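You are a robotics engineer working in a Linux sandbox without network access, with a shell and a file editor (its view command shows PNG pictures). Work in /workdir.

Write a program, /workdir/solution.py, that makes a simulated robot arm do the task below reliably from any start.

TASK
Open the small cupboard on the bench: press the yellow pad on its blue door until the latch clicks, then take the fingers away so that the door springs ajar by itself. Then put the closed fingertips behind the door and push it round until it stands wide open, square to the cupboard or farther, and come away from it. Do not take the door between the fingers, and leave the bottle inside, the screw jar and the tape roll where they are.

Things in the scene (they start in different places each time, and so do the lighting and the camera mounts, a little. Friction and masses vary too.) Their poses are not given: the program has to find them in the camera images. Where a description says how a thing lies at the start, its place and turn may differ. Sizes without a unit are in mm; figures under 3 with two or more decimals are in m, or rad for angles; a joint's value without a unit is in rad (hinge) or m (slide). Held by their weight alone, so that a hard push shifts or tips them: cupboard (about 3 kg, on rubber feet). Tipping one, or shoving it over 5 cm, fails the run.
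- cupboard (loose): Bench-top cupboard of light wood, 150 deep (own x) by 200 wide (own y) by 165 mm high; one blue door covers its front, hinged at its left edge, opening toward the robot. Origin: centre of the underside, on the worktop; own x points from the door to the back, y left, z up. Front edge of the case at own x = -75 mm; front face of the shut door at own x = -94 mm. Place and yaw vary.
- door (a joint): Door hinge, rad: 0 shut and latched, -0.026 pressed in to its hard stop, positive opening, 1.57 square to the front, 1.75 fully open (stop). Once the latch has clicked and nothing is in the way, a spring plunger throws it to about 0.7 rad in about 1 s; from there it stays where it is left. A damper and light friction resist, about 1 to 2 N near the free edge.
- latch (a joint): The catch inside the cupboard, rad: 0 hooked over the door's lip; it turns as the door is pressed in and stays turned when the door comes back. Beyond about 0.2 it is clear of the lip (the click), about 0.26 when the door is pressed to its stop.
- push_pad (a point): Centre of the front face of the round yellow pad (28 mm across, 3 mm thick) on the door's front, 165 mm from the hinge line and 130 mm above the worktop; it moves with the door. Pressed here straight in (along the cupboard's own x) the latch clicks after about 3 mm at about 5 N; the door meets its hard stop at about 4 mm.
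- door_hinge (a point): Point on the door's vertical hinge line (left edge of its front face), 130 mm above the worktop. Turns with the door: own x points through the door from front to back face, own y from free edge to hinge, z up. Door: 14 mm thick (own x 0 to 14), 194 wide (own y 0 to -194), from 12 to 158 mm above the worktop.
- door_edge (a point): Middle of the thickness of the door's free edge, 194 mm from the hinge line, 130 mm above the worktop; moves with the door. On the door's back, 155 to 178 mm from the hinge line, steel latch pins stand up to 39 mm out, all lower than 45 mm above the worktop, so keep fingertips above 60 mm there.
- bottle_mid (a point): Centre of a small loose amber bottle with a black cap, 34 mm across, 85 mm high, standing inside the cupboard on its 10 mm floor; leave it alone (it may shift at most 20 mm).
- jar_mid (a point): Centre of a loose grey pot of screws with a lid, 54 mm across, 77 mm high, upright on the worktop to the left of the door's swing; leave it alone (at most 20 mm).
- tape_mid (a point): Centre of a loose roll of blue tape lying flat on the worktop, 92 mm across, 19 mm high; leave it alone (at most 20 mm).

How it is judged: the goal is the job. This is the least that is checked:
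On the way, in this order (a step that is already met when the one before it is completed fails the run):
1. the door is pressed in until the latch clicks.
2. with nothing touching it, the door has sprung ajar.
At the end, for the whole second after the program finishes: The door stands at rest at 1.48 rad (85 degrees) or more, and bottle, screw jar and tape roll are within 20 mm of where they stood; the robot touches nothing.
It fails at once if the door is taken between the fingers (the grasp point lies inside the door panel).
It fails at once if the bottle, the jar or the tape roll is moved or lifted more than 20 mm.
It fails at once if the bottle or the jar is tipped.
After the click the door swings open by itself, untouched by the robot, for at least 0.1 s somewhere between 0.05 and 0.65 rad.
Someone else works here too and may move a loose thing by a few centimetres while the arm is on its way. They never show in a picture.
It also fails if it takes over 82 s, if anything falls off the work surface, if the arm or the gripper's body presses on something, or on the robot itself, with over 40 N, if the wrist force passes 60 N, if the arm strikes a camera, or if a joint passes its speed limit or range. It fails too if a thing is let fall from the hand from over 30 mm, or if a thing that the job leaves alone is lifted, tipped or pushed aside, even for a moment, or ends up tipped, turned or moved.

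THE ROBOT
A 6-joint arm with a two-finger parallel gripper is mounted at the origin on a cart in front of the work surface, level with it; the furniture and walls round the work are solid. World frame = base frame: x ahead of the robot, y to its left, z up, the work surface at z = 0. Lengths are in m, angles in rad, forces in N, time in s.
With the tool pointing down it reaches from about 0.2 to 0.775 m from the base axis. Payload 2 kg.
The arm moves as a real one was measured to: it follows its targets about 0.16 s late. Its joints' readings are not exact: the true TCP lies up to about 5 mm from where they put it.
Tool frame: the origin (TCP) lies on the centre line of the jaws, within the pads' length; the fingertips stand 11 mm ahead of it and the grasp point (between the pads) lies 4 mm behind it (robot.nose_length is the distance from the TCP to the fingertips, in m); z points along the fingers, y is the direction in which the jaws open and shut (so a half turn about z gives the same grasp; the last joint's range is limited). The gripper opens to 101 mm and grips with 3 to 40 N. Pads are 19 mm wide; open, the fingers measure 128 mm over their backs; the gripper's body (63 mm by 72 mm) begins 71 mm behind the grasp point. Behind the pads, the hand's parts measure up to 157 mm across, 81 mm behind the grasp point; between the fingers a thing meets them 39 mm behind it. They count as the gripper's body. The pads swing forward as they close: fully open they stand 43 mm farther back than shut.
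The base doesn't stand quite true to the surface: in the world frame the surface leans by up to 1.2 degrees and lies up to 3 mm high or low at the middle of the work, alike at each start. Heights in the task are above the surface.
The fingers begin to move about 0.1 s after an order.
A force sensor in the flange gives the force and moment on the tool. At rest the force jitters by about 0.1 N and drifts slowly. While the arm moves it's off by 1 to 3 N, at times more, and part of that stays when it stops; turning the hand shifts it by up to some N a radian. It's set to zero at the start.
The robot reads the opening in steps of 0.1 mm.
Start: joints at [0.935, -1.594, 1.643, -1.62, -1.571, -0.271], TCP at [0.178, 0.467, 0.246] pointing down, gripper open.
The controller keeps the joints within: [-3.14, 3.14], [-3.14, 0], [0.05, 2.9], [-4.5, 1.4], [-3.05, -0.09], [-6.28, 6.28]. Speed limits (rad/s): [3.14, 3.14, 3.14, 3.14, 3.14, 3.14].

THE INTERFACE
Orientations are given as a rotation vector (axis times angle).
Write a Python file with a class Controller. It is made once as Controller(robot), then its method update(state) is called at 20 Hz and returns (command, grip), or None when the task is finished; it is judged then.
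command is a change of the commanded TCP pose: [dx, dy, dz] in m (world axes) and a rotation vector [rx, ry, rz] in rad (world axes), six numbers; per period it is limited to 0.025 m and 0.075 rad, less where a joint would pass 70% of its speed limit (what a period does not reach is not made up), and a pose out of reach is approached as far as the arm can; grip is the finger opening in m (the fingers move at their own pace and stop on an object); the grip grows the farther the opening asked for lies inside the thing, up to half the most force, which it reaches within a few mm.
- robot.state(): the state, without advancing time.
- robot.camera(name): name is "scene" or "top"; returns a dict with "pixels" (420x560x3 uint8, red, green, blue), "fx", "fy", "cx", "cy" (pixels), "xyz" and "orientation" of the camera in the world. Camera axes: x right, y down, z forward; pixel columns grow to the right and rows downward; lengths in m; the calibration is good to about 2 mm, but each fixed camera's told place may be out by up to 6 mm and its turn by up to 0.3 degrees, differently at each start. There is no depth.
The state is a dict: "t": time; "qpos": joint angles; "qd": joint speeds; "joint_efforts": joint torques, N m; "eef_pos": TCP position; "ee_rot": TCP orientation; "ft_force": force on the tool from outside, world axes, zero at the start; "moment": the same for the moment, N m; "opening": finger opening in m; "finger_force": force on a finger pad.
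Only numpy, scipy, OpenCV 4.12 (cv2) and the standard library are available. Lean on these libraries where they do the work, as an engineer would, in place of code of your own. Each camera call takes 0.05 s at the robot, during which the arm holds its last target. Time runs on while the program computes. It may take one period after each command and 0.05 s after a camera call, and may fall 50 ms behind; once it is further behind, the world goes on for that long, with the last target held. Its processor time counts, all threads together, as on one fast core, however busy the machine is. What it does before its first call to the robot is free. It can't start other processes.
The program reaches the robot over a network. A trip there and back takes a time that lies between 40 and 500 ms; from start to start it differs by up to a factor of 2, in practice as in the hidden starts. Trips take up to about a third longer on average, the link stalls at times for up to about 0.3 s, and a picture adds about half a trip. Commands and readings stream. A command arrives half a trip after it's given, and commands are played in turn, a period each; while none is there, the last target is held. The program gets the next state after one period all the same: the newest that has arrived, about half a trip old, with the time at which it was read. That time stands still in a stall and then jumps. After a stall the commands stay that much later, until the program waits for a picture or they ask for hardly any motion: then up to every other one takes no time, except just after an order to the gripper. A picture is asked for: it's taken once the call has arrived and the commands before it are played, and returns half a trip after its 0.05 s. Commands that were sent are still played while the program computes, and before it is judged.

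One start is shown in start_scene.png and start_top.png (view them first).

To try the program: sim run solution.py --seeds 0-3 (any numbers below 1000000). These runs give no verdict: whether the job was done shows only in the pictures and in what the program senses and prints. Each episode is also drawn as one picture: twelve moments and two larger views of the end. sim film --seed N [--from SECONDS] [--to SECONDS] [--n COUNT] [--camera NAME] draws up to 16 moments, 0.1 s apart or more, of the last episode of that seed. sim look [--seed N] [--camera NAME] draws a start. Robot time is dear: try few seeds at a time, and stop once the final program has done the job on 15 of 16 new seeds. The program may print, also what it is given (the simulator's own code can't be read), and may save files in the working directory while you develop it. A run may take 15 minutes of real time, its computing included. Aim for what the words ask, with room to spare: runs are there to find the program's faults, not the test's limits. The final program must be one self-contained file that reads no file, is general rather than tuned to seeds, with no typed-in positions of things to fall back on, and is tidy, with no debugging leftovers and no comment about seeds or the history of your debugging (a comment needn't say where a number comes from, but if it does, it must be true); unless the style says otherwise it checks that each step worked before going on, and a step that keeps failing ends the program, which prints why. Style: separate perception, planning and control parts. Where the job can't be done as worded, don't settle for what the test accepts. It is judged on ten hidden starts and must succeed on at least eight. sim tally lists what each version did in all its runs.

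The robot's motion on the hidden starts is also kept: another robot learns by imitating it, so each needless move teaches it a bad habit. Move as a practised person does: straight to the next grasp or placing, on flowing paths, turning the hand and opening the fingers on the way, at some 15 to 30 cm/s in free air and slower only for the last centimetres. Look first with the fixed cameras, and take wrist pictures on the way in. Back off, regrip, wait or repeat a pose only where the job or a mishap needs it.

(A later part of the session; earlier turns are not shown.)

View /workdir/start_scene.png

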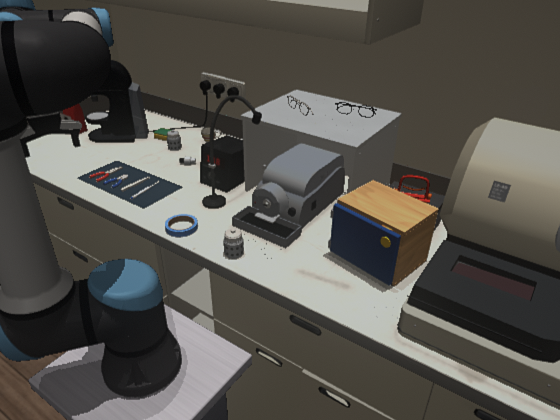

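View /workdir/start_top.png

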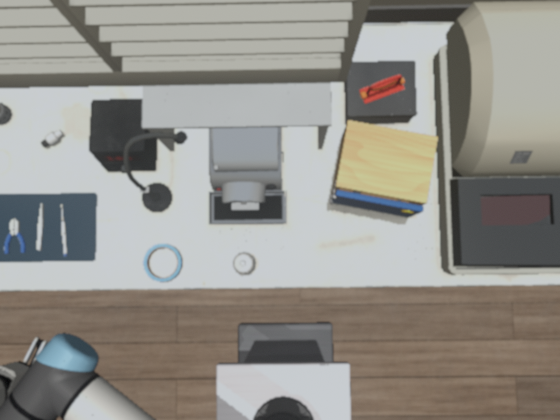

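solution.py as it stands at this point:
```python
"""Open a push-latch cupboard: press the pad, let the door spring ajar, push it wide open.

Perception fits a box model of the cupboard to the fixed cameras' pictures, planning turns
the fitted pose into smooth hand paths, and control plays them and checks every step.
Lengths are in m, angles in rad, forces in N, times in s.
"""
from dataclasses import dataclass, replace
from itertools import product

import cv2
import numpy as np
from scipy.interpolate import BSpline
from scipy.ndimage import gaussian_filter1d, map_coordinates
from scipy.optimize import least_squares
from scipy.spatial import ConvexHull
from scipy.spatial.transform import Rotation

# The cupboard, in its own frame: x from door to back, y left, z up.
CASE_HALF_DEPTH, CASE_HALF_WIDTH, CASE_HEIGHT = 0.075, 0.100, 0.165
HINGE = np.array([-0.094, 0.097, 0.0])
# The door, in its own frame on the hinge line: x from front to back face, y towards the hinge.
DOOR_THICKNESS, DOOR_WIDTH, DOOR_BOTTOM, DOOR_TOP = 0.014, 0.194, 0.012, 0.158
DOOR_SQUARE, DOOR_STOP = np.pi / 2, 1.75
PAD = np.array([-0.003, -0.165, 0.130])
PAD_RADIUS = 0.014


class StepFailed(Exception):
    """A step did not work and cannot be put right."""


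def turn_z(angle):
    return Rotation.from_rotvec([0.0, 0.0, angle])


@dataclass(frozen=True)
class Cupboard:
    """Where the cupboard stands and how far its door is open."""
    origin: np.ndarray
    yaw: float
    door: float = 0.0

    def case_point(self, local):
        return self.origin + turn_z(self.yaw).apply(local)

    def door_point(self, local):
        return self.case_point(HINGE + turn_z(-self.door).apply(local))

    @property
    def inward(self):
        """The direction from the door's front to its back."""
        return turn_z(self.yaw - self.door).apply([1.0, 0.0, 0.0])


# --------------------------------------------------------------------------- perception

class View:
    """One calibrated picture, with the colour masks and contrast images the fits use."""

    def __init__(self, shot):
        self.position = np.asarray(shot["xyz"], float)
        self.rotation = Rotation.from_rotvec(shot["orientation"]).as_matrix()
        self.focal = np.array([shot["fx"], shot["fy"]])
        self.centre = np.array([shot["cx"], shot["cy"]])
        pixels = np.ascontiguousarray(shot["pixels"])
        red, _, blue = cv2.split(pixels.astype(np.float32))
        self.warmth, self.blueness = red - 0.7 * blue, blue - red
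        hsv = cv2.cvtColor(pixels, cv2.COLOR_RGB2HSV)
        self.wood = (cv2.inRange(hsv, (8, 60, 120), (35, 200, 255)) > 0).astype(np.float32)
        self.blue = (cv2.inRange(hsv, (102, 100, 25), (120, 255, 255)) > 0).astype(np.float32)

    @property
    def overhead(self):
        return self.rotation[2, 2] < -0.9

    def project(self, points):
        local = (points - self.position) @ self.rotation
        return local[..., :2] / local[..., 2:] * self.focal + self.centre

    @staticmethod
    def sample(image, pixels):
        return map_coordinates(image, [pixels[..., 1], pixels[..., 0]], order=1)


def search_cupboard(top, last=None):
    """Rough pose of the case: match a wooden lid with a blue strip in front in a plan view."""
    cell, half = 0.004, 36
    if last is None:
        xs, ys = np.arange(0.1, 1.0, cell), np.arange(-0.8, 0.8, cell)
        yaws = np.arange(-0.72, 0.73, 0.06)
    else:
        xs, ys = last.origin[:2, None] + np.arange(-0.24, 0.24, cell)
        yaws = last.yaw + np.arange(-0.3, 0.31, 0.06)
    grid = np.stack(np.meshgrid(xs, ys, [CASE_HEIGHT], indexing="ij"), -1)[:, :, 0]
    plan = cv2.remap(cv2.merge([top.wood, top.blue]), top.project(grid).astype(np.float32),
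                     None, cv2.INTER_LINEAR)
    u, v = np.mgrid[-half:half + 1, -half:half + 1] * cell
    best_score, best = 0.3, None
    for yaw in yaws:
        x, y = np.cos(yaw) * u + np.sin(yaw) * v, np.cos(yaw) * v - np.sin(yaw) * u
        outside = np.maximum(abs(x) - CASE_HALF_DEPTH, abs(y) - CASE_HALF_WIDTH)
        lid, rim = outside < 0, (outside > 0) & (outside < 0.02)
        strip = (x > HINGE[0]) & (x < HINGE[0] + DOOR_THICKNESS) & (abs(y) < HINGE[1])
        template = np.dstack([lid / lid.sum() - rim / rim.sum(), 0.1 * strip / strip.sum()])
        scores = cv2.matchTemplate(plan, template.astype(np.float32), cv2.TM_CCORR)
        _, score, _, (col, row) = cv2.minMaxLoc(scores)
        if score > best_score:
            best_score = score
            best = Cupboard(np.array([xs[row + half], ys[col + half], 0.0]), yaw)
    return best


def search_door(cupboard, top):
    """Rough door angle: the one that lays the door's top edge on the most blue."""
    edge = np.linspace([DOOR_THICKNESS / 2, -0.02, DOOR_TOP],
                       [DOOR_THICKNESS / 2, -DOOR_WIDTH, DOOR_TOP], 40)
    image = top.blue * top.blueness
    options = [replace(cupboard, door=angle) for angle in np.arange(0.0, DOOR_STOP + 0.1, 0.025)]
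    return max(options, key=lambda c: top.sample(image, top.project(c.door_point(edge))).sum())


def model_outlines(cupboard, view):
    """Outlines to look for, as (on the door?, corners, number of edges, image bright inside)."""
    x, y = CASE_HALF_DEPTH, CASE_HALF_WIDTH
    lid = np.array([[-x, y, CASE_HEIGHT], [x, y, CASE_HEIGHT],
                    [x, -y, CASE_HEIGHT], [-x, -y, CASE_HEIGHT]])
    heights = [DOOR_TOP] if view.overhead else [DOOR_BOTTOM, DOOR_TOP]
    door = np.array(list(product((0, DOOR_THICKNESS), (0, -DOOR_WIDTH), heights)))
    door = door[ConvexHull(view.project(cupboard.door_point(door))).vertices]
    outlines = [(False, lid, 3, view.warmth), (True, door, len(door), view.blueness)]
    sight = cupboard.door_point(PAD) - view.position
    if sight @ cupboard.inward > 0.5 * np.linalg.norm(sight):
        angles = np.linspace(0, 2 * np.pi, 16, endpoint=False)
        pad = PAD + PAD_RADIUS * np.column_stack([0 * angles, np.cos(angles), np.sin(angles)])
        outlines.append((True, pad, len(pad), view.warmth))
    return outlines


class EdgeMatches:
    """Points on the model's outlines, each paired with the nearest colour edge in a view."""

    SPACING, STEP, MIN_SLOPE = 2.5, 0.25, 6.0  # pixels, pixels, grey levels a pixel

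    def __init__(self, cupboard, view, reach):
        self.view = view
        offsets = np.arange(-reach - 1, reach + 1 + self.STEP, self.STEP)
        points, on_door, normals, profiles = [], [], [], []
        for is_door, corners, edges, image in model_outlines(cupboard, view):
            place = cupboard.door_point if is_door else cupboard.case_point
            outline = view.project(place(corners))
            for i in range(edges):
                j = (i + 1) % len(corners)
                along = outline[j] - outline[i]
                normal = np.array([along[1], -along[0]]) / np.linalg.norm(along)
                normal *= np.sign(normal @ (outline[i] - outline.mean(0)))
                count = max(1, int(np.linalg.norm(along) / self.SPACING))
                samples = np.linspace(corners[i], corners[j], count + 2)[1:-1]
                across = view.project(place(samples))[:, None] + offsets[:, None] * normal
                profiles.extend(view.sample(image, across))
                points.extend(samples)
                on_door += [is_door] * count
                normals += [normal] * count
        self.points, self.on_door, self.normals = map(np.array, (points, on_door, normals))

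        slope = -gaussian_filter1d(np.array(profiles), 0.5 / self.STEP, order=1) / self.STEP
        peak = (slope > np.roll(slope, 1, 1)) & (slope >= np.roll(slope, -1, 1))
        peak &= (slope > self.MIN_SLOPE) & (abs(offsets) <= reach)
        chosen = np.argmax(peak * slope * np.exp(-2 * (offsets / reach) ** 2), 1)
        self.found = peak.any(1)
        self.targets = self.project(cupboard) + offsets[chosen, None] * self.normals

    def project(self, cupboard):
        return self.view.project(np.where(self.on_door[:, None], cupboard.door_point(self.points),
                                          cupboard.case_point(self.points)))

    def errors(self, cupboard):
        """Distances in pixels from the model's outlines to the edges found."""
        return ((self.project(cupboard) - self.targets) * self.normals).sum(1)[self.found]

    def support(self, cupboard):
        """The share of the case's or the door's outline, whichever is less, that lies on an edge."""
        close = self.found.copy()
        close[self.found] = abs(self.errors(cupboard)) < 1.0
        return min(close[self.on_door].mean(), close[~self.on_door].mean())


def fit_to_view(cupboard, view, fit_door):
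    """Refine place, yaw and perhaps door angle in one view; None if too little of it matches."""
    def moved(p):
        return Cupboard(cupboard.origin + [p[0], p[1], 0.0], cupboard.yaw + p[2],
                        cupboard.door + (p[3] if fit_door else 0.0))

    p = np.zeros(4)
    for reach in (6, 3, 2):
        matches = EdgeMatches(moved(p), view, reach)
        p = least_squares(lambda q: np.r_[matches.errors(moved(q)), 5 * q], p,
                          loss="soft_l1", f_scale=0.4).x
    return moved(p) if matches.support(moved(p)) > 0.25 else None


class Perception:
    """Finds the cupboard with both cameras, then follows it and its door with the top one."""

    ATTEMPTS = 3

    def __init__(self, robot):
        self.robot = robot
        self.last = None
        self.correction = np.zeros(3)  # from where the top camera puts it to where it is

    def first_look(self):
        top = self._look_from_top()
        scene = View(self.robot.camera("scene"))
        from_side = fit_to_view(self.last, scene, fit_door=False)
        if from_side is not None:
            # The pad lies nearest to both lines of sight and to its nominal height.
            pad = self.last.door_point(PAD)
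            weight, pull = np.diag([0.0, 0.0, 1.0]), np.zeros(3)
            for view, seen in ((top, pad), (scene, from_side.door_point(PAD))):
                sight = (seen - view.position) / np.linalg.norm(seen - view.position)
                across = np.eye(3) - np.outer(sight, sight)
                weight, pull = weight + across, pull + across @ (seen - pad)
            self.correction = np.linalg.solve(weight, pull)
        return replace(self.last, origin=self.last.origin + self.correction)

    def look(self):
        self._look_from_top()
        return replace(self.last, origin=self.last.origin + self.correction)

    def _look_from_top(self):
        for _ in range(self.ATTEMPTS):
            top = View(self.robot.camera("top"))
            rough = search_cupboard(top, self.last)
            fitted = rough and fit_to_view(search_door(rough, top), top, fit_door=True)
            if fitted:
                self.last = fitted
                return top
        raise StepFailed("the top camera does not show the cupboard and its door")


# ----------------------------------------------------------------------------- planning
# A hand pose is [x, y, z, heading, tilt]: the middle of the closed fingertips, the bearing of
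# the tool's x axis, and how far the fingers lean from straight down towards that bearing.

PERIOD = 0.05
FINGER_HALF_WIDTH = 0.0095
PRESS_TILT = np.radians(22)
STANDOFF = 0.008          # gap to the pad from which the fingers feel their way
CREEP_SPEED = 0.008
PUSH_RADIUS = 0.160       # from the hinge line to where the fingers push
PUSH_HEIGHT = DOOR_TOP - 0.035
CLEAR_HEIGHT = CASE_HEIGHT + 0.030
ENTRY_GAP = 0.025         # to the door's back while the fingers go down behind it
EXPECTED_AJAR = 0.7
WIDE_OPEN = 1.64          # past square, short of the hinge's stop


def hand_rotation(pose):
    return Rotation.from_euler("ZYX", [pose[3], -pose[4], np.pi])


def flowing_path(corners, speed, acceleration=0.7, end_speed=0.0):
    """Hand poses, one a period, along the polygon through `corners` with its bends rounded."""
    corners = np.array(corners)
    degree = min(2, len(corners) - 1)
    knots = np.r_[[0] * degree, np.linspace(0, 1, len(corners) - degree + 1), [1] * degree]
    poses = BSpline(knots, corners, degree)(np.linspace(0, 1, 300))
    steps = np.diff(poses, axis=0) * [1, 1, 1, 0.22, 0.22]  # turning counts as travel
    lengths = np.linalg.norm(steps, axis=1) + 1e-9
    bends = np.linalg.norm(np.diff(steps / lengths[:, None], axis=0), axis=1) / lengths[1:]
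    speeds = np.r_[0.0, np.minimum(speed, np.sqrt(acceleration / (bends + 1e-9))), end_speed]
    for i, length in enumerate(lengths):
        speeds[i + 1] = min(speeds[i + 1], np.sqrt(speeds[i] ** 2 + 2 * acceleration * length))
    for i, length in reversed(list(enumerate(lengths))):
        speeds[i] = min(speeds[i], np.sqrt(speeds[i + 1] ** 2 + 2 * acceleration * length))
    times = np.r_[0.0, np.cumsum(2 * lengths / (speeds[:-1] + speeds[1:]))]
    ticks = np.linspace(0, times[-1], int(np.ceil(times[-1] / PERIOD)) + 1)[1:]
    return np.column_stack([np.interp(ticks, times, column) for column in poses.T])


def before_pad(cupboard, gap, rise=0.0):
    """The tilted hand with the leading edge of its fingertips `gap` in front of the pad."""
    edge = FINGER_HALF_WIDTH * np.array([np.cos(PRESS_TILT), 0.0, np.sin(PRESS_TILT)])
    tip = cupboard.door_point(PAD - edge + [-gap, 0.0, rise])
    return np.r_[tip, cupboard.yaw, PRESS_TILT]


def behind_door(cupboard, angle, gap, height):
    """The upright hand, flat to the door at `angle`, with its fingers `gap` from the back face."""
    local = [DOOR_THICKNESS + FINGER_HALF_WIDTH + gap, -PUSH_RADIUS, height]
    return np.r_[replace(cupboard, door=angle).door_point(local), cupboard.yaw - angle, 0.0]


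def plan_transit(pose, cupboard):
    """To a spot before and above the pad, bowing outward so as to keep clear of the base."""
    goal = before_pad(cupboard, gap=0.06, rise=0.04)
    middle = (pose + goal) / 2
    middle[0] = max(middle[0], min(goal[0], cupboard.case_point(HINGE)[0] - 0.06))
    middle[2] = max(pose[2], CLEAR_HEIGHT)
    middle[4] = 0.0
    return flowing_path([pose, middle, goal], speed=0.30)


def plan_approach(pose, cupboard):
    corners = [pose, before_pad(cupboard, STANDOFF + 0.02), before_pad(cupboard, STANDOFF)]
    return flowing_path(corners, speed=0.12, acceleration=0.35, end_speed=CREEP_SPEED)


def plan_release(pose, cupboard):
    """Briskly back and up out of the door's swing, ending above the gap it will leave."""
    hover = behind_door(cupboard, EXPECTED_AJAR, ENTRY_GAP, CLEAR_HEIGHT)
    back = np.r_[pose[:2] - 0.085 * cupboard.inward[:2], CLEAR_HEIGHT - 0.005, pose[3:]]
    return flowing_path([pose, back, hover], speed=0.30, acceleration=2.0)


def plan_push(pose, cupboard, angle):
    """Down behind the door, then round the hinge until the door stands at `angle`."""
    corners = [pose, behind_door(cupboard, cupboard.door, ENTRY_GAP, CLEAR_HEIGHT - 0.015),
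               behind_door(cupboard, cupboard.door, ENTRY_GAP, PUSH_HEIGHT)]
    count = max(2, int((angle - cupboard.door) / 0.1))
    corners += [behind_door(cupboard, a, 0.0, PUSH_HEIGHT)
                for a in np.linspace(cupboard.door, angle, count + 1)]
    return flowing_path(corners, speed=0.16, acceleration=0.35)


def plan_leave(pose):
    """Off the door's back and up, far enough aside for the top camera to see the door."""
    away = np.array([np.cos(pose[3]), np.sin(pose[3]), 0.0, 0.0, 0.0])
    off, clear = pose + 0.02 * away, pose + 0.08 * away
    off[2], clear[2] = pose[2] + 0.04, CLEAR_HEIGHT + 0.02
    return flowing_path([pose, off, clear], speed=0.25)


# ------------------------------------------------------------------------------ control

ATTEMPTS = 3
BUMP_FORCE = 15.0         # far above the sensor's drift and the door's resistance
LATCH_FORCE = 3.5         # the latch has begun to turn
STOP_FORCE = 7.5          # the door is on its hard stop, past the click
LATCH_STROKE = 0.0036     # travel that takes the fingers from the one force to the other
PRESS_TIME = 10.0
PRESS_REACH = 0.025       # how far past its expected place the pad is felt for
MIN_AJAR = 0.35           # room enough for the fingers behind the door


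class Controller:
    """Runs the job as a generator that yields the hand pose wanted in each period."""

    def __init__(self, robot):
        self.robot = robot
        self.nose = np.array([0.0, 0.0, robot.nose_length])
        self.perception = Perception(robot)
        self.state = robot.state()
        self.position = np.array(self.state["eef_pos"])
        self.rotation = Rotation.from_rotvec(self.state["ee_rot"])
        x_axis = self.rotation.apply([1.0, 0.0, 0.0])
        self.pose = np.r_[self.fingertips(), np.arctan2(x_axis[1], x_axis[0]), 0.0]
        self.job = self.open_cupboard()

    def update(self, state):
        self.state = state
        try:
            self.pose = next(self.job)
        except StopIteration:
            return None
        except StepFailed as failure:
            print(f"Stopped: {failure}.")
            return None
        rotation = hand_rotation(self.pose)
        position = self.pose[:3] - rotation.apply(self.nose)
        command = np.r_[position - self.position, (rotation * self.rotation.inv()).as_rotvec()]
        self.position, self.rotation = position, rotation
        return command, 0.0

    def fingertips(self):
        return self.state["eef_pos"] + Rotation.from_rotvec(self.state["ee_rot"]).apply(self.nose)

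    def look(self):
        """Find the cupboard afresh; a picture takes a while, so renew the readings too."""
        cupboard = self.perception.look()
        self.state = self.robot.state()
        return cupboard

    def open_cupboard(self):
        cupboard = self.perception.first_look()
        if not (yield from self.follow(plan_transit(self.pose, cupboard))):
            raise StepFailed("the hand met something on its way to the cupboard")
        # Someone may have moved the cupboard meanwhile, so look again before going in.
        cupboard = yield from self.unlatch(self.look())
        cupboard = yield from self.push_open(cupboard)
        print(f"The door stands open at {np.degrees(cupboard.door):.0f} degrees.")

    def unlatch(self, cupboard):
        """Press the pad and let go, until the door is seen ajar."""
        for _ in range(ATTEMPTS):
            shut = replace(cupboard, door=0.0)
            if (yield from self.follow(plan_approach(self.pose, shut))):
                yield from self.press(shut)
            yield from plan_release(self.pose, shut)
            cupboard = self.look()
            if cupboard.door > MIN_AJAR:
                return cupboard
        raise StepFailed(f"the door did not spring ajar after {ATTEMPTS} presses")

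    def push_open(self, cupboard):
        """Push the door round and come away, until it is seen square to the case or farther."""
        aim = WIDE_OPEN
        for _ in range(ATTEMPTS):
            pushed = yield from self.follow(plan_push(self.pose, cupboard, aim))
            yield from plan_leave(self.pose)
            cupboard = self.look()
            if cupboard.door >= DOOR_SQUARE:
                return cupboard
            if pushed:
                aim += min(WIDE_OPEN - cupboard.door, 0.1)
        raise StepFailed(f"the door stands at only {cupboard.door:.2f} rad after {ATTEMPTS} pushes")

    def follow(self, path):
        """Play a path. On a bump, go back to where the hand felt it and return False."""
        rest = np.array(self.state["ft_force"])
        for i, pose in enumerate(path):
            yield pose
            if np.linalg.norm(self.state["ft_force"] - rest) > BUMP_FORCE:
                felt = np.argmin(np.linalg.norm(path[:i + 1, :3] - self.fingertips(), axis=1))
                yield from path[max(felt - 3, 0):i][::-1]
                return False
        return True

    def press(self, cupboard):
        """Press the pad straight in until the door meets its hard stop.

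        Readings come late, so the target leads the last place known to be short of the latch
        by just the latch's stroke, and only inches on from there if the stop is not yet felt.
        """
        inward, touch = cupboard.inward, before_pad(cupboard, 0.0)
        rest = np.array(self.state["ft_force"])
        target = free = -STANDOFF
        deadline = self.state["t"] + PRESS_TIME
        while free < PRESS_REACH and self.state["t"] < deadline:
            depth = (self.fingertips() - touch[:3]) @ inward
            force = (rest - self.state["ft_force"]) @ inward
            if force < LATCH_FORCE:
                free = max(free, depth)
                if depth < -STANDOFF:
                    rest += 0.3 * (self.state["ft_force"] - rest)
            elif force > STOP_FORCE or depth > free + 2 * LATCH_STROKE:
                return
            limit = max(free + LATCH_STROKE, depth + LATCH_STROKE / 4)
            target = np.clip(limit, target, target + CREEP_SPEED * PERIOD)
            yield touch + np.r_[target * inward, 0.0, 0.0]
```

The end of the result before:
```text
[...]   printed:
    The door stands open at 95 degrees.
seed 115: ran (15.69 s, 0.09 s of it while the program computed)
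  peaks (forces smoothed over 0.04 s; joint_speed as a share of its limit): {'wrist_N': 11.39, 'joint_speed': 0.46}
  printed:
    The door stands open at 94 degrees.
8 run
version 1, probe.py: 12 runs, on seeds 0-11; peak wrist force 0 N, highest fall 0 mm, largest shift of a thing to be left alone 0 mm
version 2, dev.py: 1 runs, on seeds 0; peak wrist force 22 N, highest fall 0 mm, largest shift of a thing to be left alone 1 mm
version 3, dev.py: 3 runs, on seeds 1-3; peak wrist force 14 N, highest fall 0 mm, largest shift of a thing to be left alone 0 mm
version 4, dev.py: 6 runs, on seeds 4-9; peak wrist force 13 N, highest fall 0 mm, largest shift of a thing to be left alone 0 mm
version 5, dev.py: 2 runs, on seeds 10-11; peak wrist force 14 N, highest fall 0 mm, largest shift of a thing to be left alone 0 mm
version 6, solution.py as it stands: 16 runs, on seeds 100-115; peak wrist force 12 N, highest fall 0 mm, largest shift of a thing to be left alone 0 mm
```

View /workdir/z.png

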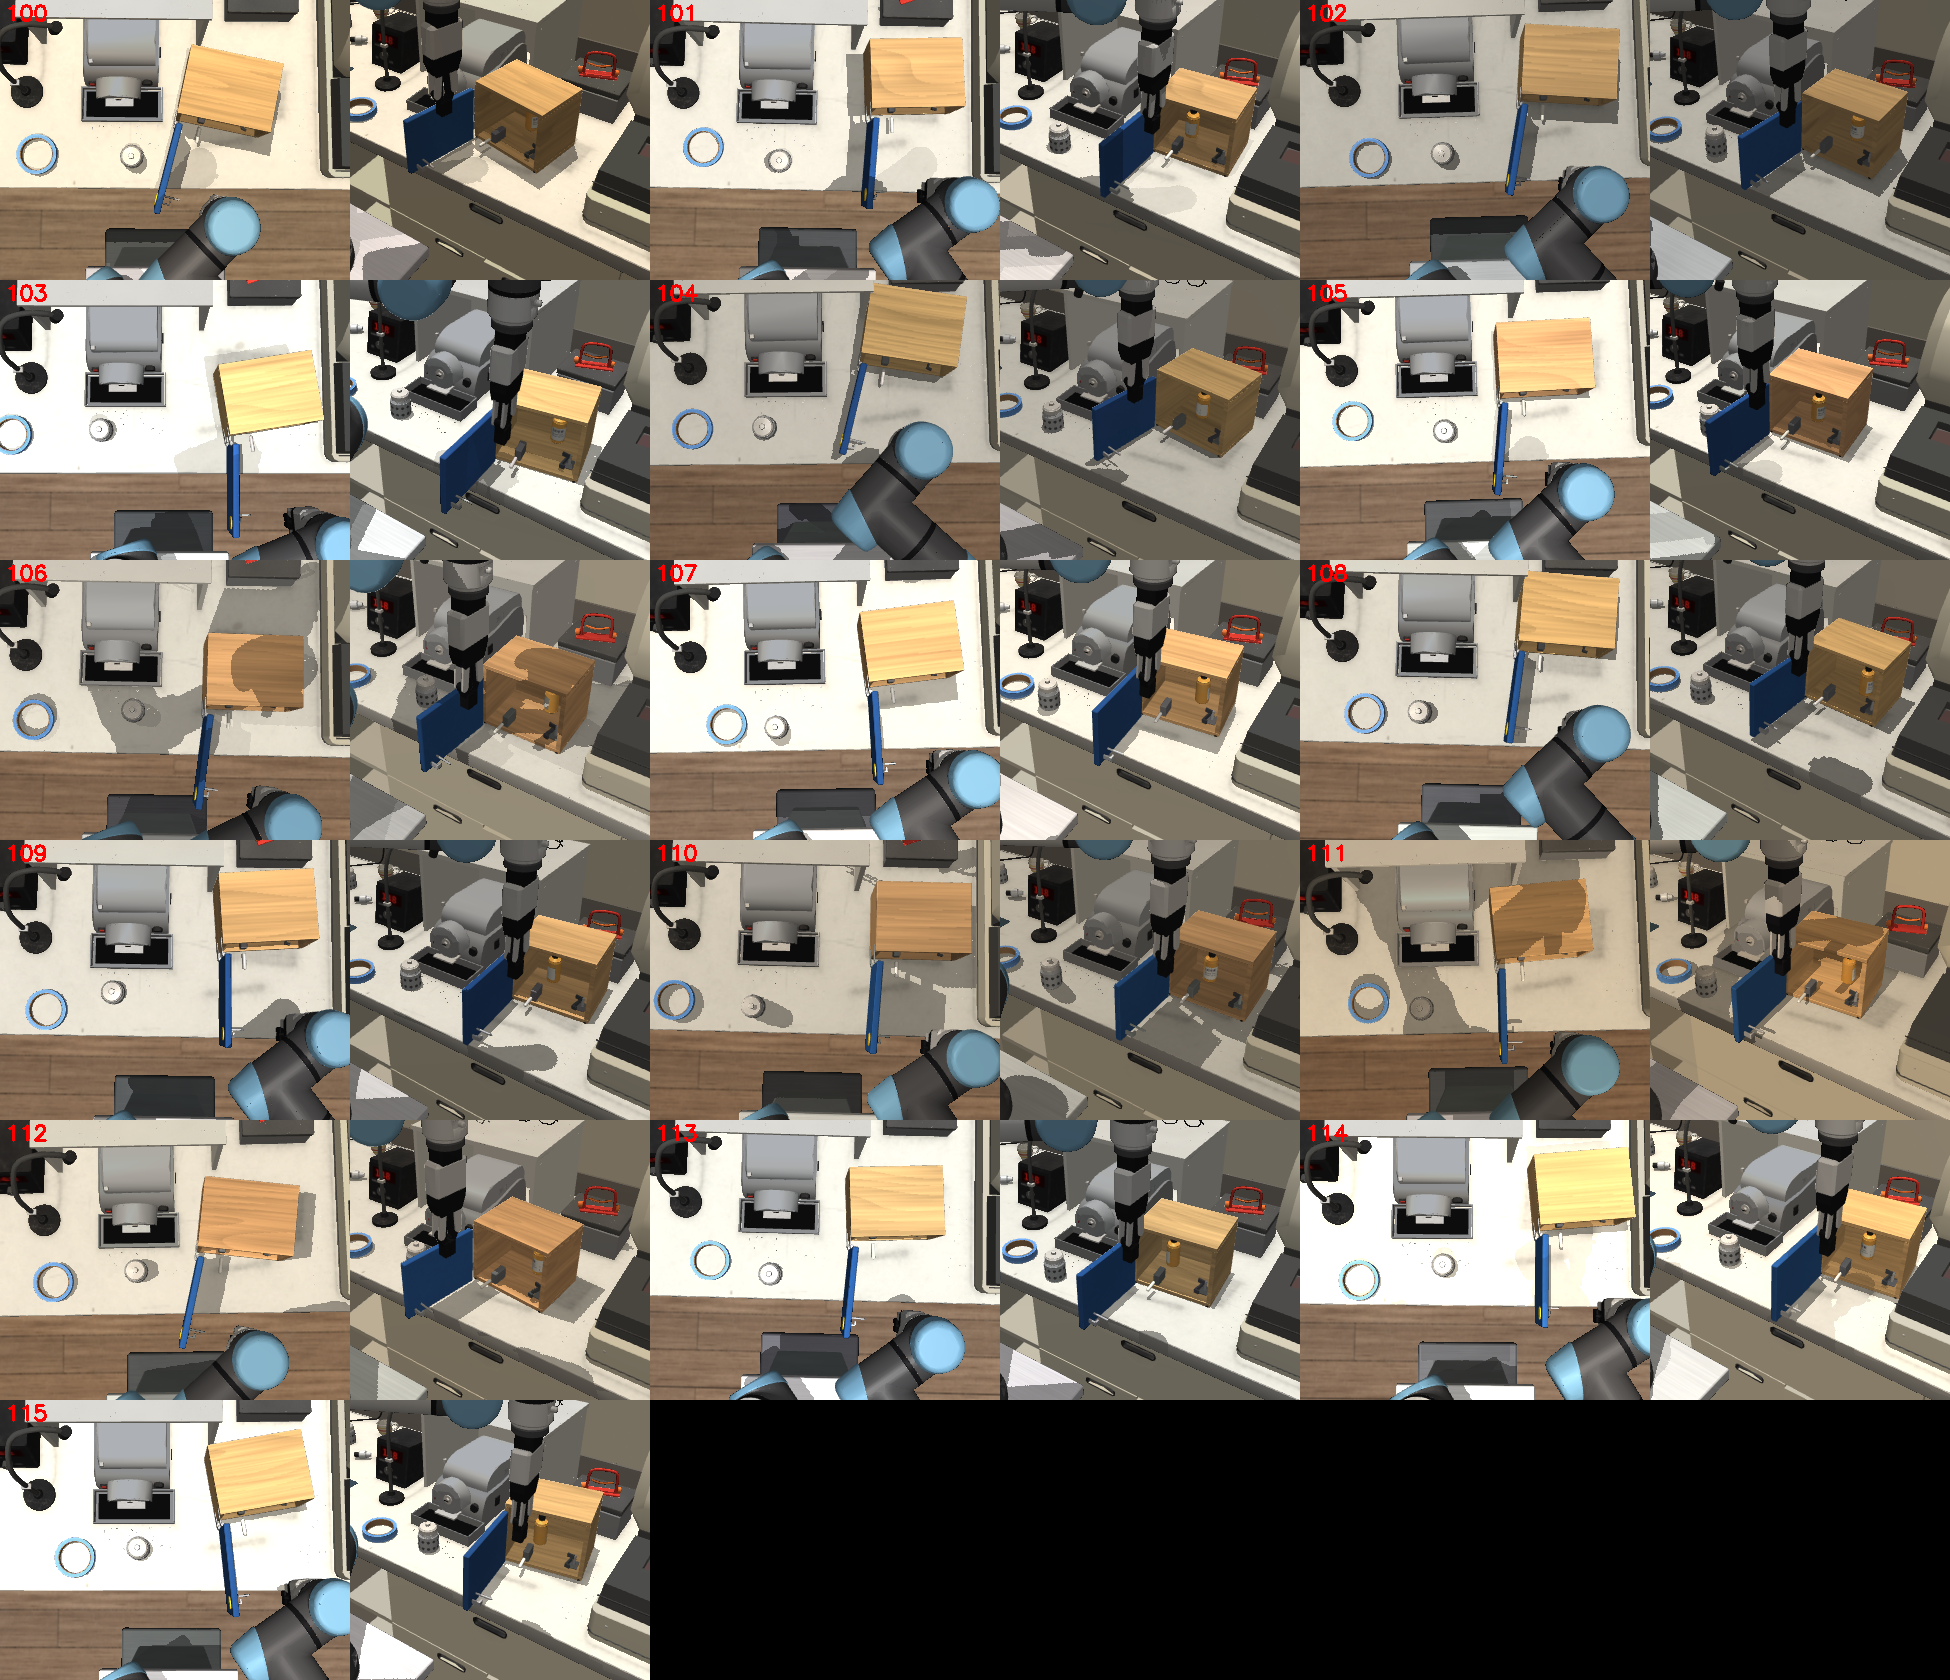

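```bash
cd /workdir; sim film --seed 105 --from 7.4 --to 8.9 --n 16 --camera scene; cat > stress.py <<'E'
exec(open('solution.py').read())
import pickle,glob
runs=[pickle.load(open(f,'rb'))['shots'] for f in sorted(glob.glob('data/r*'))]
def run(S,g):
    last=None;out=[]
    for n,_,c in S:
        if n!='top':continue
        v=View(dict(c,pixels=np.clip(c['pixels']*np.array(g),0,255).astype('uint8')))
        r=search_cupboard(v,last);f=r and fit_to_view(search_door(r,v),v,True);last=f or last
        out.append(np.r_[f.origin[:2],f.door] if f else np.full(3,np.nan))
    return np.array(out)
ref=np.vstack([run(S,[1,1,1]) for S in runs])
for g in ([.6]*3,[.7]*3,[1.25]*3,[1.12,1,.85],[.9,1,1.1],[.8,.7,.6]):
    e=np.abs(np.vstack([run(S,g) for S in runs])-ref);print(g,'fail',np.isnan(e[:,0]).sum(),'of',len(e),np.nanmax(e,0).round(4))
E
python3 stress.py; cp $(ls -t pics/part*105.png|head -1) z.png
```

View /workdir/z.png

```text
picture: /workdir/pics/part_3_105.png
[0.6, 0.6, 0.6] fail 12 of 55 [0.0001 0.0001 0.0083]
[0.7, 0.7, 0.7] fail 0 of 55 [0.0001 0.0001 0.0092]
[1.25, 1.25, 1.25] fail 0 of 55 [0.0006 0.0002 0.0043]
[1.12, 1, 0.85] fail 41 of 55 [0.0006 0.0138 0.0031]
[0.9, 1, 1.1] fail 37 of 55 [0.0193 0.003  0.0035]
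[0.8, 0.7, 0.6] fail 36 of 55 [0.058  0.0205 1.4613]
```

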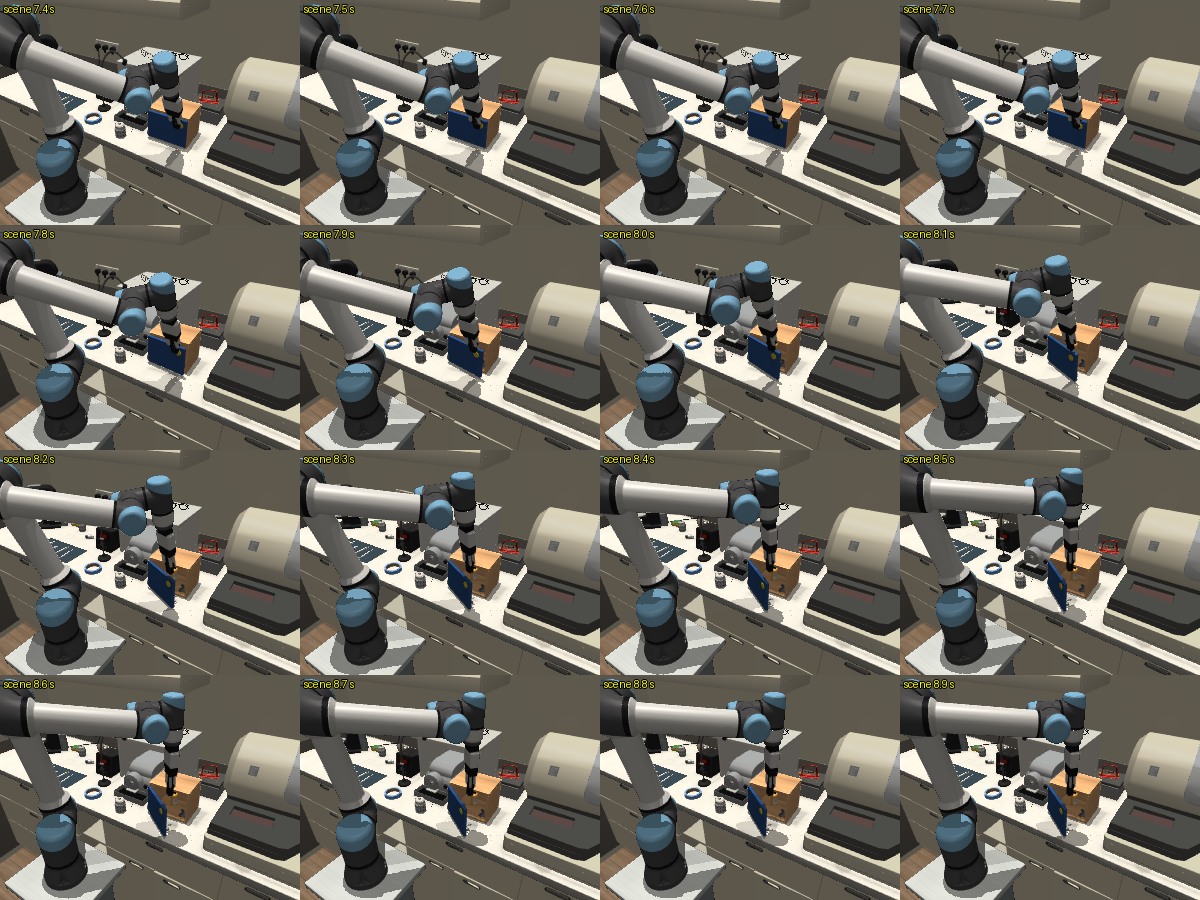

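```bash
cd /workdir; python3 - <<'E'
s=open('solution.py').read()
s=s.replace('''        pixels = np.ascontiguousarray(shot["pixels"])
''','''        pixels = white_balance(shot["pixels"])
''').replace('''class View:
''','''def white_balance(pixels):
    """Scale each channel so that the picture's brightest part, the worktop, is a light grey."""
    sparse = pixels[::4, ::4].reshape(-1, 3)
    brightness = sparse.min(1)
    white = np.median(sparse[brightness >= np.percentile(brightness, 85)], axis=0)
    return cv2.transform(np.ascontiguousarray(pixels), np.diag(205.0 / white))


class View:
''').replace("(8, 60, 120), (35, 200, 255)","(6, 55, 90), (38, 210, 255)")
s=s.replace("The share of the case's or the door's outline, whichever is less, that lies on an edge.","The share of the case's or the door's outline (the lesser) that lies on an edge.")
open('solution.py','w').write(s)
E
sed -i 's/\[.8,.7,.6\])/[.8,.7,.6],[1.2,1,.75],[.8,1,1.2],[.45]*3)/' stress.py; cat >> stress.py <<'E'
print(ref[:,2].round(2))
for S in runs:
    out=[]
    for g in ([1,1,1],[1.12,1,.85],[.6,.7,.8]):
        t,s=[View(dict(c,pixels=np.clip(c['pixels']*np.array(g),0,255).astype('uint8'))) for _,_,c in S[:2]]
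        a=fit_to_view(search_cupboard(t),t,False);out.append(fit_to_view(a,s,False).origin[:2].round(4))
    print(*out)
E
python3 stress.py
```

```text
[0.6, 0.6, 0.6] fail 0 of 55 [0.0001 0.0001 0.0024]
[0.7, 0.7, 0.7] fail 0 of 55 [0.0001 0.0001 0.0023]
[1.25, 1.25, 1.25] fail 0 of 55 [0.0006 0.0002 0.0042]
[1.12, 1, 0.85] fail 0 of 55 [0.0001 0.0001 0.0014]
[0.9, 1, 1.1] fail 0 of 55 [0.0001 0.0001 0.0029]
[0.8, 0.7, 0.6] fail 0 of 55 [0.0001 0.0001 0.0024]
[1.2, 1, 0.75] fail 0 of 55 [0.0001 0.0001 0.0021]
[0.8, 1, 1.2] fail 0 of 55 [0.0001 0.0001 0.0025]
[0.45, 0.45, 0.45] fail 0 of 55 [0.0001 0.0001 0.0034]
[-0.   -0.    0.63  1.68 -0.   -0.   -0.03  0.67  1.7   0.    0.   -0.02
  0.69  1.67  0.01  0.01 -0.02  0.68  1.7  -0.01 -0.01  0.67  1.67 -0.
 -0.    0.67  1.65  0.    0.    0.68  1.66  0.01  0.01  0.68  1.67 -0.
 -0.    0.64  1.69  0.01  0.01  0.67  1.65 -0.   -0.   -0.    0.67  1.48
  1.68  0.01  0.    0.01  0.67  1.45  1.65]
[ 0.5461 -0.2067] [ 0.5461 -0.2067] [ 0.5461 -0.2067]
[ 0.587  -0.1509] [ 0.587  -0.1509] [ 0.587  -0.1509]
[ 0.5993 -0.2416] [ 0.5993 -0.2416] [ 0.5992 -0.2416]
[ 0.5083 -0.2021] [ 0.5083 -0.2021] [ 0.5084 -0.2021]
[ 0.5343 -0.2302] [ 0.5342 -0.2303] [ 0.5342 -0.2302]
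[ 0.5383 -0.1576] [ 0.5384 -0.1576] [ 0.5383 -0.1575]
[ 0.5372 -0.2227] [ 0.5371 -0.2227] [ 0.5372 -0.2227]
[ 0.6253 -0.2095] [ 0.6254 -0.2095] [ 0.6253 -0.2095]
[ 0.5747 -0.1593] [ 0.5747 -0.1593] [ 0.5747 -0.1593]
[ 0.5703 -0.2199] [ 0.5704 -0.2198] [ 0.5704 -0.2199]
[ 0.6004 -0.2306] [ 0.6004 -0.2306] [ 0.6005 -0.2307]
[ 0.585  -0.2189] [ 0.585  -0.2189] [ 0.5849 -0.2189]
```

```bash
cd /workdir; for r in 200-207 208-215; do sim run solution.py --seeds $r | grep -v -e drawn -e printed | sed 's/peaks.*limit)://' | paste - - - ; done; sim tally | tail -2; python3 - <<'E'
import cv2,glob,numpy as np
ims=[]
for s in range(200,216):
    im=cv2.imread(glob.glob(f'pics/film_*_{s}.png')[0])[675:]
    t=np.hstack([im[120:400,110:480],im[120:400,750:1080]]);cv2.putText(t,str(s),(5,20),0,.7,(0,0,255),2);ims.append(t)
ims+= [ims[0]*0]*2
cv2.imwrite('z.png',np.vstack([np.hstack(ims[i:i+3]) for i in range(0,18,3)]))
E
sed -n 1,135p solution.py
```

View /workdir/z.png

```text
seed 200: ran (17.73 s, 0.1 s of it while the program computed)	   {'wrist_N': 10.98, 'joint_speed': 0.42}	    The door stands open at 94 degrees.
seed 201: ran (16.22 s, 0.11 s of it while the program computed)	   {'wrist_N': 12.26, 'joint_speed': 0.46}	    The door stands open at 96 degrees.
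seed 202: ran (14.81 s, 0.1 s of it while the program computed)	   {'wrist_N': 10.27, 'joint_speed': 0.47}	    The door stands open at 95 degrees.
seed 203: ran (15.5 s, 0.1 s of it while the program computed)	   {'wrist_N': 14.0, 'joint_speed': 0.48}	    The door stands open at 96 degrees.
seed 204: ran (15.97 s, 0.07 s of it while the program computed)	   {'wrist_N': 12.07, 'joint_speed': 0.45}	    The door stands open at 94 degrees.
seed 205: ran (15.12 s, 0.08 s of it while the program computed)	   {'wrist_N': 10.99, 'joint_speed': 0.47}	    The door stands open at 95 degrees.
seed 206: ran (17.06 s, 0.08 s of it while the program computed)	   {'wrist_N': 13.23, 'joint_speed': 0.46}	    The door stands open at 94 degrees.
seed 207: ran (15.14 s, 0.1 s of it while the program computed)	   {'wrist_N': 11.2, 'joint_speed': 0.45}	    The door stands open at 93 degrees.
8 run		
seed 208: ran (16.14 s, 0.1 s of it while the program computed)	   {'wrist_N': 10.69, 'joint_speed': 0.46}	    The door stands open at 95 degrees.
seed 209: ran (16.77 s, 0.09 s of it while the program computed)	   {'wrist_N': 13.23, 'joint_speed': 0.46}	    The door stands open at 94 degrees.
seed 210: ran (16.4 s, 0.1 s of it while the program computed)	   {'wrist_N': 11.39, 'joint_speed': 0.44}	    The door stands open at 94 degrees.
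seed 211: ran (16.17 s, 0.1 s of it while the program computed)	   {'wrist_N': 11.09, 'joint_speed': 0.47}	    The door stands open at 95 degrees.
seed 212: ran (16.27 s, 0.08 s of it while the program computed)	   {'wrist_N': 10.84, 'joint_speed': 0.48}	    The door stands open at 95 degrees.
seed 213: ran (15.65 s, 0.08 s of it while the program computed)	   {'wrist_N': 10.09, 'joint_speed': 0.47}	    The door stands open at 94 degrees.
seed 214: ran (18.42 s, 0.1 s of it while the program computed)	   {'wrist_N': 10.67, 'joint_speed': 0.49}	    The door stands open at 94 degrees.
seed 215: ran (15.18 s, 0.09 s of it while the program computed)	   {'wrist_N': 9.3, 'joint_speed': 0.47}	    The door stands open at 96 degrees.
8 run		
version 6, solution.py: 16 runs, on seeds 100-115; peak wrist force 12 N, highest fall 0 mm, largest shift of a thing to be left alone 0 mm
version 7, solution.py as it stands: 16 runs, on seeds 200-215; peak wrist force 14 N, highest fall 0 mm, largest shift of a thing to be left alone 0 mm
"""Open a push-latch cupboard: press the pad, let the door spring ajar, push it wide open.

Perception fits a box model of the cupboard to the fixed cameras' pictures, planning turns
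the fitted pose into smooth hand paths, and control plays them and checks every step.
Lengths are in m, angles in rad, forces in N, times in s.
"""
from dataclasses import dataclass, replace
from itertools import product

import cv2
import numpy as np
from scipy.interpolate import BSpline
from scipy.ndimage import gaussian_filter1d, map_coordinates
from scipy.optimize import least_squares
from scipy.spatial import ConvexHull
from scipy.spatial.transform import Rotation

# The cupboard, in its own frame: x from door to back, y left, z up.
CASE_HALF_DEPTH, CASE_HALF_WIDTH, CASE_HEIGHT = 0.075, 0.100, 0.165
HINGE = np.array([-0.094, 0.097, 0.0])
# The door, in its own frame on the hinge line: x from front to back face, y towards the hinge.
DOOR_THICKNESS, DOOR_WIDTH, DOOR_BOTTOM, DOOR_TOP = 0.014, 0.194, 0.012, 0.158
DOOR_SQUARE, DOOR_STOP = np.pi / 2, 1.75
PAD = np.array([-0.003, -0.165, 0.130])
PAD_RADIUS = 0.014


class StepFailed(Exception):
    """A step did not work and cannot be put right."""


def turn_z(angle):
    return Rotation.from_rotvec([0.0, 0.0, angle])


@dataclass(frozen=True)
class Cupboard:
    """Where the cupboard stands and how far its door is open."""
    origin: np.ndarray
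    yaw: float
    door: float = 0.0

    def case_point(self, local):
        return self.origin + turn_z(self.yaw).apply(local)

    def door_point(self, local):
        return self.case_point(HINGE + turn_z(-self.door).apply(local))

    @property
    def inward(self):
        """The direction from the door's front to its back."""
        return turn_z(self.yaw - self.door).apply([1.0, 0.0, 0.0])


# --------------------------------------------------------------------------- perception

def white_balance(pixels):
    """Scale each channel so that the picture's brightest part, the worktop, is a light grey."""
    sparse = pixels[::4, ::4].reshape(-1, 3)
    brightness = sparse.min(1)
    white = np.median(sparse[brightness >= np.percentile(brightness, 85)], axis=0)
    return cv2.transform(np.ascontiguousarray(pixels), np.diag(205.0 / white))


class View:
    """One calibrated picture, with the colour masks and contrast images the fits use."""

    def __init__(self, shot):
        self.position = np.asarray(shot["xyz"], float)
        self.rotation = Rotation.from_rotvec(shot["orientation"]).as_matrix()
        self.focal = np.array([shot["fx"], shot["fy"]])
        self.centre = np.array([shot["cx"], shot["cy"]])
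        pixels = white_balance(shot["pixels"])
        red, _, blue = cv2.split(pixels.astype(np.float32))
        self.warmth, self.blueness = red - 0.7 * blue, blue - red
        hsv = cv2.cvtColor(pixels, cv2.COLOR_RGB2HSV)
        self.wood = (cv2.inRange(hsv, (6, 55, 90), (38, 210, 255)) > 0).astype(np.float32)
        self.blue = (cv2.inRange(hsv, (102, 100, 25), (120, 255, 255)) > 0).astype(np.float32)

    @property
    def overhead(self):
        return self.rotation[2, 2] < -0.9

    def project(self, points):
        local = (points - self.position) @ self.rotation
        return local[..., :2] / local[..., 2:] * self.focal + self.centre

    @staticmethod
    def sample(image, pixels):
        return map_coordinates(image, [pixels[..., 1], pixels[..., 0]], order=1)


def search_cupboard(top, last=None):
    """Rough pose of the case: match a wooden lid with a blue strip in front in a plan view."""
    cell, half = 0.004, 36
    if last is None:
        xs, ys = np.arange(0.1, 1.0, cell), np.arange(-0.8, 0.8, cell)
        yaws = np.arange(-0.72, 0.73, 0.06)
    else:
        xs, ys = last.origin[:2, None] + np.arange(-0.24, 0.24, cell)
        yaws = last.yaw + np.arange(-0.3, 0.31, 0.06)
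    grid = np.stack(np.meshgrid(xs, ys, [CASE_HEIGHT], indexing="ij"), -1)[:, :, 0]
    plan = cv2.remap(cv2.merge([top.wood, top.blue]), top.project(grid).astype(np.float32),
                     None, cv2.INTER_LINEAR)
    u, v = np.mgrid[-half:half + 1, -half:half + 1] * cell
    best_score, best = 0.3, None
    for yaw in yaws:
        x, y = np.cos(yaw) * u + np.sin(yaw) * v, np.cos(yaw) * v - np.sin(yaw) * u
        outside = np.maximum(abs(x) - CASE_HALF_DEPTH, abs(y) - CASE_HALF_WIDTH)
        lid, rim = outside < 0, (outside > 0) & (outside < 0.02)
        strip = (x > HINGE[0]) & (x < HINGE[0] + DOOR_THICKNESS) & (abs(y) < HINGE[1])
        template = np.dstack([lid / lid.sum() - rim / rim.sum(), 0.1 * strip / strip.sum()])
        scores = cv2.matchTemplate(plan, template.astype(np.float32), cv2.TM_CCORR)
        _, score, _, (col, row) = cv2.minMaxLoc(scores)
        if score > best_score:
            best_score = score
            best = Cupboard(np.array([xs[row + half], ys[col + half], 0.0]), yaw)
    return best


def search_door(cupboard, top):
    """Rough door angle: the one that lays the door's top edge on the most blue."""
    edge = np.linspace([DOOR_THICKNESS / 2, -0.02, DOOR_TOP],
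                       [DOOR_THICKNESS / 2, -DOOR_WIDTH, DOOR_TOP], 40)
    image = top.blue * top.blueness
    options = [replace(cupboard, door=angle) for angle in np.arange(0.0, DOOR_STOP + 0.1, 0.025)]
    return max(options, key=lambda c: top.sample(image, top.project(c.door_point(edge))).sum())


def model_outlines(cupboard, view):
    """Outlines to look for, as (on the door?, corners, number of edges, image bright inside)."""
    x, y = CASE_HALF_DEPTH, CASE_HALF_WIDTH
    lid = np.array([[-x, y, CASE_HEIGHT], [x, y, CASE_HEIGHT],
                    [x, -y, CASE_HEIGHT], [-x, -y, CASE_HEIGHT]])
    heights = [DOOR_TOP] if view.overhead else [DOOR_BOTTOM, DOOR_TOP]
```

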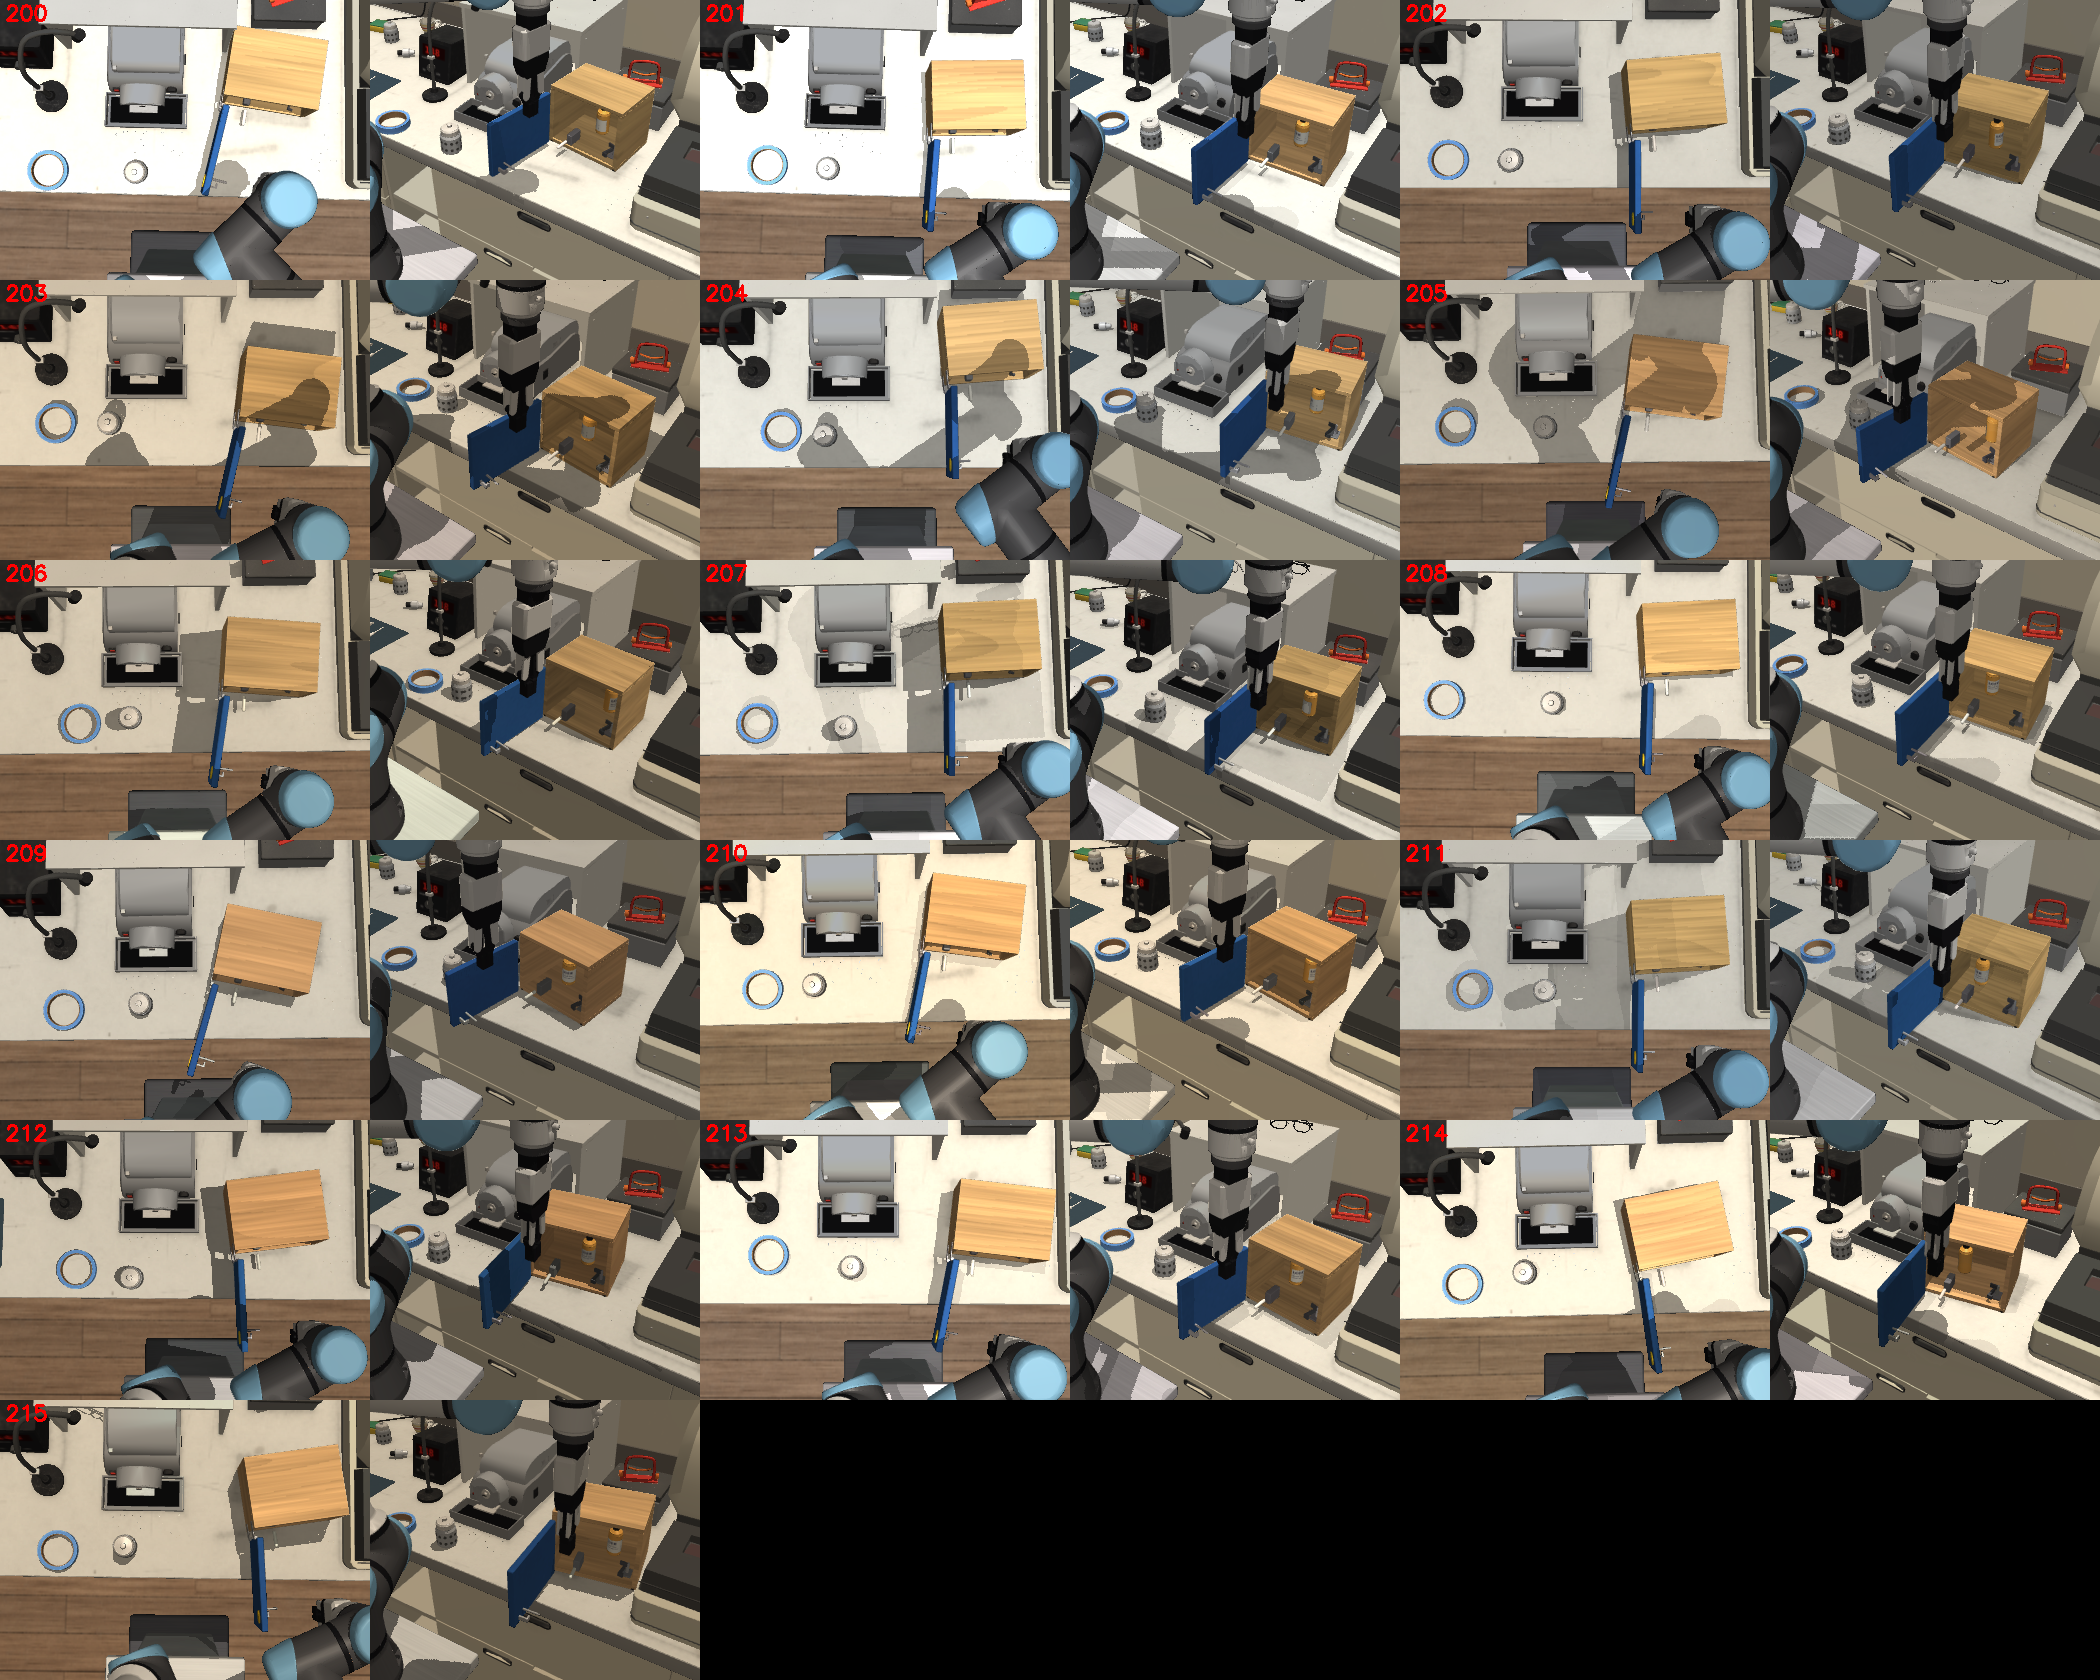

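```bash
cd /workdir; rm -rf data __pycache__ p2.tmp z.png m_*.png; ls *.py | grep -v '^solution.py$' | xargs rm; ls; sim tally | tail -1
```

```text
pics
solution.py
start_scene.png
start_top.png
version 7, solution.py as it stands: 16 runs, on seeds 200-215; peak wrist force 14 N, highest fall 0 mm, largest shift of a thing to be left alone 0 mm
```

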